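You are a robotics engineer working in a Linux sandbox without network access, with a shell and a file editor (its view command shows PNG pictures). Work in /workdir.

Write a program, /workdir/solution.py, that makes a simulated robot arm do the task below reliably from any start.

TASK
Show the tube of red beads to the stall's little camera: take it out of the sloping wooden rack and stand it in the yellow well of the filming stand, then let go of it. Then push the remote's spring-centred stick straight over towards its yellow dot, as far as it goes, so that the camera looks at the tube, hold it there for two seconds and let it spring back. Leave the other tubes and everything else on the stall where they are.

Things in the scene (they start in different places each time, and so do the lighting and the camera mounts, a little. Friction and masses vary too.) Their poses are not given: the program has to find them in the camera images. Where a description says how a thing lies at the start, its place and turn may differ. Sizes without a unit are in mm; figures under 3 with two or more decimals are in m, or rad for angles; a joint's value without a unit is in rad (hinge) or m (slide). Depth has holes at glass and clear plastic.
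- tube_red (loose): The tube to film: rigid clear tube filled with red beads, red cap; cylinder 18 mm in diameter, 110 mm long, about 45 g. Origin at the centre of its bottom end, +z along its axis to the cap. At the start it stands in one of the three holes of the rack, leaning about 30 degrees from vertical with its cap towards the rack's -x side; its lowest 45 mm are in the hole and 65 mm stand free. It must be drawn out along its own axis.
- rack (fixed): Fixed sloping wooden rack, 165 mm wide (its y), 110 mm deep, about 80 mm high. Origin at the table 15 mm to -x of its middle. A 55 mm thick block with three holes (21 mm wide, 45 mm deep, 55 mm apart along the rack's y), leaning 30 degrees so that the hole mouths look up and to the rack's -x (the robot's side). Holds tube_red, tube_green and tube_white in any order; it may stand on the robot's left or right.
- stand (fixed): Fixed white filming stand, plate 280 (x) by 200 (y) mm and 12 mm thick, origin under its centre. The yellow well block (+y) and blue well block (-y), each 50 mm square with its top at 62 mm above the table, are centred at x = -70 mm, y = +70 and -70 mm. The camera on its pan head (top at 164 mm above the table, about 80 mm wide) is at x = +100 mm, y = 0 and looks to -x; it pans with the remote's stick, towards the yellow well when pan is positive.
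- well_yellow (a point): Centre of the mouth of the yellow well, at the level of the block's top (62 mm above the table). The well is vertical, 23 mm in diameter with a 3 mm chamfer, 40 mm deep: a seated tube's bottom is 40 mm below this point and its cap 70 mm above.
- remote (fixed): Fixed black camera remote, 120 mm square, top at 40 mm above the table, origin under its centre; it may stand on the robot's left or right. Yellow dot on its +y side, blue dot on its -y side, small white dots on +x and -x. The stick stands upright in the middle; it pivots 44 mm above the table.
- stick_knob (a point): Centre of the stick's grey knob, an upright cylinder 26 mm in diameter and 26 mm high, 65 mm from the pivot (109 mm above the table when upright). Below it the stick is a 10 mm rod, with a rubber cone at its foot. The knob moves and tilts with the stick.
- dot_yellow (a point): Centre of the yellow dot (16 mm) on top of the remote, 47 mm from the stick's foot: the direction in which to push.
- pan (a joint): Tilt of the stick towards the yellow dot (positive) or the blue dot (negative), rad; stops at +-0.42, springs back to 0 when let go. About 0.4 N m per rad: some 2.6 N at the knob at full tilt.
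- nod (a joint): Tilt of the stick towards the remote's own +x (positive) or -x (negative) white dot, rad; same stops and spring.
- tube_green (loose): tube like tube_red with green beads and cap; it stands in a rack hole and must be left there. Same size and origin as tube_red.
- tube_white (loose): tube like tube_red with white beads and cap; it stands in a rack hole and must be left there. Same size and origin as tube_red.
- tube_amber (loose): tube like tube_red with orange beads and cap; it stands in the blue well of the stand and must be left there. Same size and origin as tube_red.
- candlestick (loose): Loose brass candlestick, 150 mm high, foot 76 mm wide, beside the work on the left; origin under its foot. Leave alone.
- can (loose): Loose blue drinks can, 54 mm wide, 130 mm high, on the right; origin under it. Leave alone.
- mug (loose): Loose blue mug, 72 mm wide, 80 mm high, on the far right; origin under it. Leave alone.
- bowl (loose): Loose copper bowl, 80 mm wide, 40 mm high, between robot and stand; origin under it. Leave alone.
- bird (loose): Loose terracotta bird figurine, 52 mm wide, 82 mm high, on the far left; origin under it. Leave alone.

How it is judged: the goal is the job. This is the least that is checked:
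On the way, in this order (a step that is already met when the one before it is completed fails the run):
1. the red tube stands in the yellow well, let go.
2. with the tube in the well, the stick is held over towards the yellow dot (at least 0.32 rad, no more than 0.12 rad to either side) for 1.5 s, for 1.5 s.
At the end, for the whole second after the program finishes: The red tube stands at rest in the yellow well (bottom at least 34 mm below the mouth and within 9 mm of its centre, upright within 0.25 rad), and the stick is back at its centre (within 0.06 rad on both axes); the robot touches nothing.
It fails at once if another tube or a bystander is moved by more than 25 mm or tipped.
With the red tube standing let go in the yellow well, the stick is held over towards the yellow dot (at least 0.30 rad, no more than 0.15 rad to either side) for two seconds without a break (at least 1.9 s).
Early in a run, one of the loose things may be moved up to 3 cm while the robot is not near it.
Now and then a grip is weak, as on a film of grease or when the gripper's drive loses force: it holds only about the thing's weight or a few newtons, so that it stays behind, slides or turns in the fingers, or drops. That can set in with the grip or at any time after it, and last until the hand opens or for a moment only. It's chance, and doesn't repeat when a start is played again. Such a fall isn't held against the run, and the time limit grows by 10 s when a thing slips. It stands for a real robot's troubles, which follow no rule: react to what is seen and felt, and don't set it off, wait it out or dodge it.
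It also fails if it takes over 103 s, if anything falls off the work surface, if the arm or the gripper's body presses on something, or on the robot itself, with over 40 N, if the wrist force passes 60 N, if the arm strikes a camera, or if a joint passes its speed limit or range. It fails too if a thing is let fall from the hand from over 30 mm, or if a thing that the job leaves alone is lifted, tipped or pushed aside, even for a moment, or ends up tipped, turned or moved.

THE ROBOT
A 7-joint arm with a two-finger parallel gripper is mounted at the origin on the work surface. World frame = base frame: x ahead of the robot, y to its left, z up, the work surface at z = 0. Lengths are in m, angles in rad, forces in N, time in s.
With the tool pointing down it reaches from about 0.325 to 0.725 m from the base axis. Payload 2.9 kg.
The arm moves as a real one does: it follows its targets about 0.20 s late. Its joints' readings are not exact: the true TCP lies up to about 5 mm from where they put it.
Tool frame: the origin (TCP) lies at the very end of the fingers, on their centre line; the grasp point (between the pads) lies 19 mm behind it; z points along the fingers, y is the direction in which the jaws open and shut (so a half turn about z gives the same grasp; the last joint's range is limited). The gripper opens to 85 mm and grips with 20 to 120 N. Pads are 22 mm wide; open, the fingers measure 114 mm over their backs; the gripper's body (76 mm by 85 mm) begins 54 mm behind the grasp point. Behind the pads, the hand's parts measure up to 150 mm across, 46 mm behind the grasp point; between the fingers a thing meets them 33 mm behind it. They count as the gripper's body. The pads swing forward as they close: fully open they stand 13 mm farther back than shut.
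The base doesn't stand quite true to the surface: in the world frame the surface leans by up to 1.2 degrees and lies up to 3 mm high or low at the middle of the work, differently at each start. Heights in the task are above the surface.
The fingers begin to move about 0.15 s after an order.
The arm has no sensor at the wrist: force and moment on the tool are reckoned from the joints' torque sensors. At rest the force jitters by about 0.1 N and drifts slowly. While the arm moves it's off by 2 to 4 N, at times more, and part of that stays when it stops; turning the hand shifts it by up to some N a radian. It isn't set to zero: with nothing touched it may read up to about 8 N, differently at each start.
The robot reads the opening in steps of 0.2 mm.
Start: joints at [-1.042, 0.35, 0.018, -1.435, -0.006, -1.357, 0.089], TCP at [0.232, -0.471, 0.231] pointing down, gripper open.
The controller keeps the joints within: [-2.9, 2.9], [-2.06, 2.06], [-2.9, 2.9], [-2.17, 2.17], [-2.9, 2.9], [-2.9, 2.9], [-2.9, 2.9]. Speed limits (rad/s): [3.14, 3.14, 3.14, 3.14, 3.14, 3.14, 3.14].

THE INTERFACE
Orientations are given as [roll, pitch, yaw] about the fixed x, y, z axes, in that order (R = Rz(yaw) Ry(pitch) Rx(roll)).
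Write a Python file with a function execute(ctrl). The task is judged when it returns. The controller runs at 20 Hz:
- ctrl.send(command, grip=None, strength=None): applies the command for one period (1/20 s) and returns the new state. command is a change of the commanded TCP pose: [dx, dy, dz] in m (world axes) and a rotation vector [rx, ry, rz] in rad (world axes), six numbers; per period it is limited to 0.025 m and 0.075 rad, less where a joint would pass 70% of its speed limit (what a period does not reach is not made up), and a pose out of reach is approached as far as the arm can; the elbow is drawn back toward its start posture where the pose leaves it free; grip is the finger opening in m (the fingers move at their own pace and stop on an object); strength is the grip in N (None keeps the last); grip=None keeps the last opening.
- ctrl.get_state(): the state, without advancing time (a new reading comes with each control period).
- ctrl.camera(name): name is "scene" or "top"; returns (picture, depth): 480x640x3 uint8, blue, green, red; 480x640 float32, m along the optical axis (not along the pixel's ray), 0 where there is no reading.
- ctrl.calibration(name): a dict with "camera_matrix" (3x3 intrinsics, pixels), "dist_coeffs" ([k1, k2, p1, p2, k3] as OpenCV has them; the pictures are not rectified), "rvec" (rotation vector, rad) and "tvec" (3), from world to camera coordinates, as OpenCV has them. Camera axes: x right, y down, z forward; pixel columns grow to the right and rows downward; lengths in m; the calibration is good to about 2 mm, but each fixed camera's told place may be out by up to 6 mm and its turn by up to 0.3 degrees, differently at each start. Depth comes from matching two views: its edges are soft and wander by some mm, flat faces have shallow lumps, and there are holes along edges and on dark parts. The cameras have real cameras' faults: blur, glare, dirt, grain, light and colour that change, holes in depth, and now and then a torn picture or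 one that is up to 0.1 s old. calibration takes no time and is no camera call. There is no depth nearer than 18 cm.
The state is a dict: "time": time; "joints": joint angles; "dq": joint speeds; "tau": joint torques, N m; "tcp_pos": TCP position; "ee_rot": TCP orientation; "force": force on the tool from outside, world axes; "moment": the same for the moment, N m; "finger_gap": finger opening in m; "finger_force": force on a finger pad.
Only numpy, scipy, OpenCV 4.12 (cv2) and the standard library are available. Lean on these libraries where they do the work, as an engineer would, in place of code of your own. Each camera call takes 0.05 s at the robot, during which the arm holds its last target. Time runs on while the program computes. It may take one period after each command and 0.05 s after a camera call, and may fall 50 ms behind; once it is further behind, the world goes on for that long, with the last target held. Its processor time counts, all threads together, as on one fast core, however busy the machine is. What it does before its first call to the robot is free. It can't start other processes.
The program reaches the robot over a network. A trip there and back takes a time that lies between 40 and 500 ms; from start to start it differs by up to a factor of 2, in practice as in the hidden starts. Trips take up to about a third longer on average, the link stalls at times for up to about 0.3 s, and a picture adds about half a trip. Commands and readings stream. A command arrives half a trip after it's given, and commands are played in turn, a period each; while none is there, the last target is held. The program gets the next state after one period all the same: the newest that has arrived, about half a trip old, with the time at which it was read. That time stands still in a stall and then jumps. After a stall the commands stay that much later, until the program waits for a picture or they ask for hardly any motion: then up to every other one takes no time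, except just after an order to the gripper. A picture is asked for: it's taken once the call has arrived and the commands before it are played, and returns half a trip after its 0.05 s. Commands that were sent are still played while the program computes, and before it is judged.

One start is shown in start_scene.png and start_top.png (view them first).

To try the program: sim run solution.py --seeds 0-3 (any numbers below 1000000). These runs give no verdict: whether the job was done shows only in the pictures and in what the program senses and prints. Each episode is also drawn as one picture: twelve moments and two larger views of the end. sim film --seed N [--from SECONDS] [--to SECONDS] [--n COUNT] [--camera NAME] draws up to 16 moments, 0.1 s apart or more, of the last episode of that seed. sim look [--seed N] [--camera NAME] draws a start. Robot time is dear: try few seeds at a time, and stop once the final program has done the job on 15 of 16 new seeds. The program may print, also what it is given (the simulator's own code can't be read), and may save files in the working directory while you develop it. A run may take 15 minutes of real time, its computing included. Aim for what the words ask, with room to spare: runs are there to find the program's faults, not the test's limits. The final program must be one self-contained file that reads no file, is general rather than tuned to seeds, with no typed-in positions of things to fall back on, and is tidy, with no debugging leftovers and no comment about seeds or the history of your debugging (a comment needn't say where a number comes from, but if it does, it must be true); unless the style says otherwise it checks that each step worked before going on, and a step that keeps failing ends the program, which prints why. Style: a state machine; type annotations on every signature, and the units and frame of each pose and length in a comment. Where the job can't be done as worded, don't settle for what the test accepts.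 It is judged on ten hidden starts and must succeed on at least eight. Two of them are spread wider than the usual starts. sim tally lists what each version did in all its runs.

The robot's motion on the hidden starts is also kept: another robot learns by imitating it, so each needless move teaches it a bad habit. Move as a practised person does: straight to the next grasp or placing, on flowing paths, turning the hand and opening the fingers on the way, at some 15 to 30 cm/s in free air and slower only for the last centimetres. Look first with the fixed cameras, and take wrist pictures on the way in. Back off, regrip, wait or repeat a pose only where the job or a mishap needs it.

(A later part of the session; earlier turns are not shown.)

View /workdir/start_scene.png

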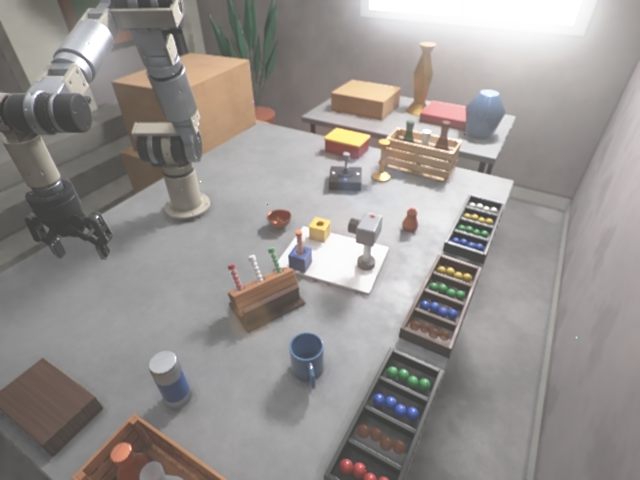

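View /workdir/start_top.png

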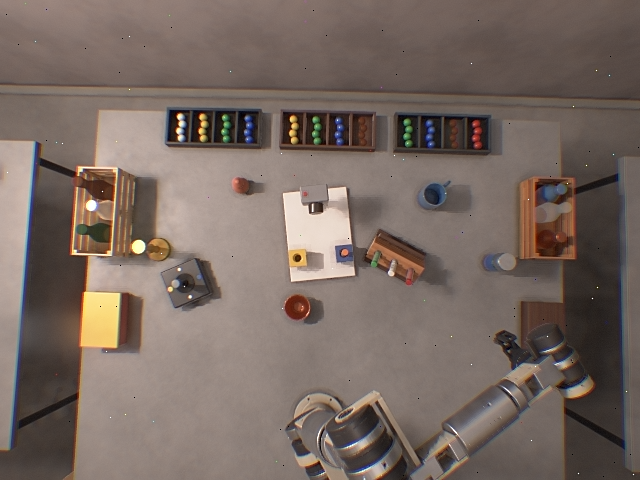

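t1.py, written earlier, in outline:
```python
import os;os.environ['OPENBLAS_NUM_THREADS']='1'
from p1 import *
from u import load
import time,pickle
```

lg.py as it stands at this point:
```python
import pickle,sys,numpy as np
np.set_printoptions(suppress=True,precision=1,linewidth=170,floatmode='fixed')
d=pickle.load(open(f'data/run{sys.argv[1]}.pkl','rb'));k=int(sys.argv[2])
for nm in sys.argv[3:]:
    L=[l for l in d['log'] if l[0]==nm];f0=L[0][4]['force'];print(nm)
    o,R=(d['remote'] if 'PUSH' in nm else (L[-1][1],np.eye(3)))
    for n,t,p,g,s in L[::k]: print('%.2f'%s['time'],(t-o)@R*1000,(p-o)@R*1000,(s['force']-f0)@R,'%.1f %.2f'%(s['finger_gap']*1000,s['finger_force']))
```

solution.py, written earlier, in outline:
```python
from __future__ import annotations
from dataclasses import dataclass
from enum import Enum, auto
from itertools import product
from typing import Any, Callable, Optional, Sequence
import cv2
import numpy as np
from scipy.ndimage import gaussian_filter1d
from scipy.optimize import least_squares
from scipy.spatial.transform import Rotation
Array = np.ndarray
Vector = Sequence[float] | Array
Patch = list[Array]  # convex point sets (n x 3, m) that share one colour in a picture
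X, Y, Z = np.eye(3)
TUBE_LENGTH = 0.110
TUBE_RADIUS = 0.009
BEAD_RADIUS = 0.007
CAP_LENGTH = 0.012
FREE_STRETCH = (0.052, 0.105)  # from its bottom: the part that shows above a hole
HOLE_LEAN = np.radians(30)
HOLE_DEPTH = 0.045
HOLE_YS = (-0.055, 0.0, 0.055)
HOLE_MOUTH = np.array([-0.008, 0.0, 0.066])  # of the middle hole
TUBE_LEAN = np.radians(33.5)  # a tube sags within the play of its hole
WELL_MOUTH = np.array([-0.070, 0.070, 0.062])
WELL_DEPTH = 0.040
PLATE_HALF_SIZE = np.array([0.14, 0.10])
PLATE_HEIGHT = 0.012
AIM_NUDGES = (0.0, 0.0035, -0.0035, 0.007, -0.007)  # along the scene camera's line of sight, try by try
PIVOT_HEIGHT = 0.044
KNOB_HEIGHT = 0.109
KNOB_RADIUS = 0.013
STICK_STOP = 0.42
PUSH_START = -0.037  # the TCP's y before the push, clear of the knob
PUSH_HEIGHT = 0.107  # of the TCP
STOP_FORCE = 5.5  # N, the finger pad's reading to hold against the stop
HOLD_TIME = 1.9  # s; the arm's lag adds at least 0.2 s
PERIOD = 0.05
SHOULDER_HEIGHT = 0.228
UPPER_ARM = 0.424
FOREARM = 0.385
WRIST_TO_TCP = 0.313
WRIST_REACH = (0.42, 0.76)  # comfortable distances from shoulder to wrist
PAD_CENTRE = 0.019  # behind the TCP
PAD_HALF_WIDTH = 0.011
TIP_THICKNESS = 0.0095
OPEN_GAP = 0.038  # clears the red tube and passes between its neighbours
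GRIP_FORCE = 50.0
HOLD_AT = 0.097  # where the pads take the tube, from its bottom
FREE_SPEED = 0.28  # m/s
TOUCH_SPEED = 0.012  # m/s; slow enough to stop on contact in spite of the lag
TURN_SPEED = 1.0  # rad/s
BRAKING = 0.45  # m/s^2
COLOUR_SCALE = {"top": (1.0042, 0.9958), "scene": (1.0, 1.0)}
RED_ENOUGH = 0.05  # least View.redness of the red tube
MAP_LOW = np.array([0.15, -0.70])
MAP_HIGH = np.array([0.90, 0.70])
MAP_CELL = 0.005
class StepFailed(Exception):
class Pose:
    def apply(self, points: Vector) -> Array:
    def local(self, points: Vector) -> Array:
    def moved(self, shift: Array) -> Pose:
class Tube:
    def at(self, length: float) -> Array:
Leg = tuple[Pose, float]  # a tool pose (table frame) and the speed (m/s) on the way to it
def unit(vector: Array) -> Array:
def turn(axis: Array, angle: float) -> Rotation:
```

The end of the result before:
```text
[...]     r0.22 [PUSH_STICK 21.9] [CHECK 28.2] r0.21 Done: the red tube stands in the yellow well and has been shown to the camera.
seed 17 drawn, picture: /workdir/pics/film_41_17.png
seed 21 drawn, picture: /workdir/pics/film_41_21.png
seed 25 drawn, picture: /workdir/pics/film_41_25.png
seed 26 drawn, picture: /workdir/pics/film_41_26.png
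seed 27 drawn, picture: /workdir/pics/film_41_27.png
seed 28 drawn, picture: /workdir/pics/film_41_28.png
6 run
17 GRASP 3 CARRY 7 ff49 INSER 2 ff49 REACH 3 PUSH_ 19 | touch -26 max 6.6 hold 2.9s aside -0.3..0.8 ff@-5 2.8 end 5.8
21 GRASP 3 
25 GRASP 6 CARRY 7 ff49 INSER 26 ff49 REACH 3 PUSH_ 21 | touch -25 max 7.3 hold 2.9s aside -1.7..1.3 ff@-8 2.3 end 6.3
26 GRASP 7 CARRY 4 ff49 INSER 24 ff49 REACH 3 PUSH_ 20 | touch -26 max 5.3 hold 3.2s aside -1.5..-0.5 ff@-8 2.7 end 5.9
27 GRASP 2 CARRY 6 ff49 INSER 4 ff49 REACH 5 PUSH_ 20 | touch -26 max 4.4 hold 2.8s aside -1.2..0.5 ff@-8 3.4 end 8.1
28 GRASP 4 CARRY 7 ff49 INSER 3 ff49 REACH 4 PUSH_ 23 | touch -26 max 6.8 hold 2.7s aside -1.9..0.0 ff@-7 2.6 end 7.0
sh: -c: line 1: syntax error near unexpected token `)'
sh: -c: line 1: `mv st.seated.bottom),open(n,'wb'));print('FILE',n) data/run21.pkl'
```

```bash
cd /workdir; rm -f data/r1*.pkl; cat > t9.py <<'E'
import os;os.environ['OPENBLAS_NUM_THREADS']='1'
from t1 import overlay
from solution import *
import pickle
np.set_printoptions(suppress=True,linewidth=190,precision=1,floatmode='fixed')
T=[]
for sd,tr in((17,4.8),(18,.9),(19,-.8),(20,4.6),(22,1.4),(23,-1.5),(24,2.7),(25,None),(26,None),(27,None),(28,None)):
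    d=pickle.load(open(f'data/run{sd}.pkl','rb'));V=[View(Camera(s[1],d['cal'][s[1]]),*s[2]) for s in d['shots'][:2]]
    tl=[v.camera.level(v.depth) for v in V];st=survey_stall(*V);c=V[1].camera
    tilt=Rotation.concatenate(tl).mean();W=Pose(st.stand.pos-tilt.apply(st.stand.pos),tilt);B=np.array([np.cross(st.sight,Z),st.sight])
    A=[s for s in d['shots'] if s[0]=='AIM'];s=A[0][3];v=View(c,*A[0][2]);top=View(V[0].camera,*[a for a in A if a[1]=='top'][0][2])
    P=Pose(W.apply(s['tcp_pos']),tilt*Rotation.from_euler('xyz',s['ee_rot']));P0=P
    for _ in range(2):P=P.moved(locate_hand(v,P,.017))
    q=P.local(c.cloud(v.depth));e=unit(P.local(c.pose.pos)*(1,1,0));a=q@e;b=q@np.cross(Z,e);r=np.hypot(a,b);k=(abs(b)<.016)&(a>0)&(r<.06)
    bu=np.array([np.median(r[k&(abs(q[:,2]+.148)<.013)])-.0367,np.median(r[k&(abs(q[:,2]+.238)<.028)])-.0258])
    kk=(abs(q[:,0])<.008)&(abs(q[:,2]+.075)<.015)&(abs(q[:,1])<.08);fy=np.median(abs(q[kk,1])+.4*(q[kk,2]+.075))
    def blk(eye): return visible_faces(WELL_MOUTH+box((-.025,-.025,-.05),(.025,.025,0)),eye)+[[cylinder(WELL_MOUTH-.001*Z,WELL_MOUTH,.0125)]]
    bl=[B@(match_fixture(x,blk,st.stand,2)[0].pos-st.stand.pos)*1e3 for x in V]
    m=top.match(np.minimum(top.grey,1),placed(hand_shape(.018),P),5);sh=top.camera.slide(P.apply(-.1*Z),m.shift,Z)
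    print(sd,tr,'tot',B@(P.pos-P0.pos)*1e3,'body,wrist',bu*1e3,'fing %.1f'%(fy*1e3),'blk top,scene',*bl,'top',B@sh*1e3,'%.2f'%m.quality,'dtilt',B@(tl[1]*tl[0].inv()).as_rotvec()*1e3)
    T.append(overlay(top,placed(hand_shape(.018)[:1],P.moved(sh)),80,5.9))
T.append(T[0]*0);cv2.imwrite('pics/a.png',np.vstack([np.hstack(T[i:i+4]) for i in(0,4,8)]))
E
python3 t9.py; python3 lg.py 26 4 INSERT
```

View /workdir/pics/a.png

```text
17 4.8 tot [3.8 6.6] body,wrist [ 1.1 -0.6] fing 53.4 blk top,scene [0.6 0.3] [0.4 3.7] top [-0.9 -9.2] 0.21 dtilt [3.5 0.8]
18 0.9 tot [8.7 5.8] body,wrist [-0.0 -0.1] fing 49.8 blk top,scene [0.1 0.3] [1.1 1.1] top [-1.9  0.0] 0.24 dtilt [0.7 1.1]
19 -0.8 tot [-0.1  7.9] body,wrist [ 0.6 -0.5] fing 53.6 blk top,scene [-0.1  0.6] [0.4 0.5] top [-0.7 -1.0] 0.17 dtilt [-0.4 -3.6]
20 4.6 tot [4.6 1.5] body,wrist [ 1.1 -0.3] fing 51.7 blk top,scene [-0.2  0.4] [0.4 0.3] top [-2.6 -1.7] 0.13 dtilt [-1.8  7.2]
22 1.4 tot [-0.5  5.5] body,wrist [ 0.5 -0.5] fing 58.1 blk top,scene [-0.2 -0.0] [-0.4  0.5] top [-0.2 -2.2] 0.27 dtilt [-3.3 -6.3]
23 -1.5 tot [2.3 5.7] body,wrist [ 1.1 -0.4] fing 50.0 blk top,scene [-0.2  1.0] [-0.2 -0.2] top [-0.2 -0.7] 0.19 dtilt [-1.4  0.6]
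24 2.7 tot [ 0.6 10.9] body,wrist [-1.7  0.5] fing 57.5 blk top,scene [-0.4  0.0] [1.1 1.3] top [-1.9 -4.8] 0.13 dtilt [ 5.6 -0.4]
25 None tot [0.5 1.6] body,wrist [ 1.4 -0.9] fing 51.0 blk top,scene [0.4 0.7] [ 2.0 -0.1] top [-1.5 -2.5] 0.16 dtilt [-0.7  2.7]
26 None tot [2.3 3.0] body,wrist [-0.5  0.1] fing 55.1 blk top,scene [-0.7  0.1] [ 0.7 -0.5] top [-1.2 -2.3] 0.21 dtilt [-0.1  0.4]
27 None tot [6.6 1.6] body,wrist [-1.9  0.6] fing 55.9 blk top,scene [-0.3  0.9] [-0.3  2.6] top [ 0.6 -4.8] 0.18 dtilt [-4.1  4.6]
28 None tot [5.7 4.2] body,wrist [ 0.4 -0.3] fing 57.1 blk top,scene [-0.0  0.7] [ 0.4 -0.3] top [-0.1 -0.7] 0.35 dtilt [-2.7 -2.3]
INSERT
12.38 [ 3.0  3.3 77.4] [ 3.1  2.9 77.1] [0.0 0.0 0.0] 16.7 48.57
12.57 [ 2.6  3.3 75.7] [ 3.1  2.8 77.1] [0.0 0.0 0.1] 16.7 48.57
12.78 [ 0.4  3.2 65.7] [ 3.0  2.9 76.9] [-0.2  0.1  0.3] 16.7 48.57
12.97 [-1.5  3.2 52.9] [ 2.4  2.9 74.1] [ 0.1 -0.5  0.8] 16.7 48.58
13.18 [-1.7  3.2 44.5] [ 0.1  2.5 62.1] [-0.4 -0.4  1.5] 16.7 48.58
13.33 [-1.7  3.2 40.9] [-1.0  2.5 52.8] [-1.1  0.1  1.4] 16.7 48.58
13.54 [-1.7  3.2 38.5] [-1.6  2.9 44.9] [-0.1  0.2  1.8] 16.7 48.58
13.76 [-1.7  3.2 36.1] [-1.6  2.8 40.8] [-0.4  0.7  0.8] 16.7 48.58
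13.95 [-1.7  3.2 33.7] [-1.5  2.7 38.9] [-0.3  0.5  5.3] 16.7 49.10
14.18 [-1.4  2.7 38.8] [-1.6  2.6 38.5] [ 1.2  1.0 14.6] 16.7 50.37
14.38 [-1.4  2.8 40.9] [-1.4  2.4 38.1] [ 1.0  1.2 19.4] 16.7 51.02
14.57 [-1.6  3.0 53.3] [-1.7  2.4 38.2] [ 2.0  1.5 17.0] 16.7 50.94
14.76 [-1.7  3.1 63.4] [-1.9  2.5 38.7] [2.2 1.2 4.9] 16.7 49.58
16.03 [-1.5  2.5 64.7] [-1.4  2.2 64.8] [-0.8 -0.0 -1.0] 16.7 48.67
16.23 [-1.7  3.1 63.2] [-1.4  2.2 64.8] [-0.8 -0.1 -1.0] 16.7 48.67
16.43 [-2.8  5.4 54.8] [-1.4  2.2 64.8] [-0.6  0.0 -1.0] 16.7 48.67
16.64 [-3.1  6.3 45.3] [-0.1  2.9 63.4] [-0.7 -0.1  0.1] 16.7 48.67
16.86 [-3.2  6.3 40.5] [-1.8  5.0 54.9] [-1.7  0.7 -0.2] 16.7 48.67
17.06 [-3.2  6.3 38.0] [-2.3  6.9 48.8] [-1.0 -0.1  1.4] 16.7 48.67
17.26 [-3.2  6.3 35.6] [-2.8  6.3 42.3] [-1.8 -0.3  0.6] 16.7 48.66
17.44 [-3.2  6.3 33.2] [-2.9  6.2 39.4] [-1.6 -0.5  5.0] 16.7 49.11
17.66 [-2.9  6.2 39.3] [-3.1  6.1 39.2] [-0.7  0.4 16.0] 16.7 50.56
17.85 [-3.0  6.2 41.4] [-2.9  6.0 39.0] [-0.9  0.3 23.6] 16.7 51.49
18.03 [-3.1  6.2 53.5] [-3.3  5.9 39.1] [ 0.5  1.1 20.8] 16.7 51.42
18.26 [-3.1  6.3 62.6] [-3.7  5.9 39.4] [-0.5  0.3  2.4] 16.7 49.09
19.62 [-3.2  6.1 63.7] [-3.0  5.7 63.8] [-0.9  0.3 -0.3] 16.7 48.70
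19.84 [-2.3  4.4 61.3] [-3.0  5.7 63.8] [-1.0  0.3 -0.4] 16.7 48.70
20.06 [-0.4  0.7 52.7] [-3.0  5.5 63.8] [-0.8  0.4 -0.2] 16.7 48.70
20.25 [ 0.0  0.0 44.3] [-1.3  3.8 63.4] [-0.8  0.4  0.1] 16.7 48.69
20.45 [ 0.0 -0.0 40.5] [ 1.2  1.8 54.7] [-0.6  0.9  0.2] 16.7 48.69
20.65 [ 0.0 -0.0 38.1] [ 0.4  1.2 45.4] [-0.9  0.9 -0.2] 16.7 48.67
20.86 [ 0.0  0.0 35.7] [ 0.2  0.3 40.7] [-0.5  0.7  0.3] 16.7 48.67
21.03 [ 0.0 -0.0 33.3] [ 0.1  0.0 38.2] [-0.8  0.6  0.1] 16.7 48.67
21.25 [ 0.0 -0.0 30.9] [ 0.1 -0.1 35.6] [-0.7  0.9  0.1] 16.7 48.66
21.43 [ 0.0  0.0 27.5] [ 0.1 -0.1 33.5] [-1.0  0.8  0.6] 16.7 48.67
21.65 [ 0.0  0.0 19.9] [ 0.2 -0.5 30.9] [-0.3  0.6  0.4] 16.7 48.67
21.80 [ 0.0  0.0 10.0] [ 0.2 -0.3 28.3] [-1.0  0.2  0.0] 16.7 48.67
22.04 [ 0.0 -0.0  2.1] [ 0.2 -0.6 19.9] [-0.2 -0.2  0.6] 16.7 48.67
22.24 [ 0.0 -0.0  0.0] [ 0.2 -0.7 10.5] [-0.4 -0.3  0.9] 16.7 48.67
```

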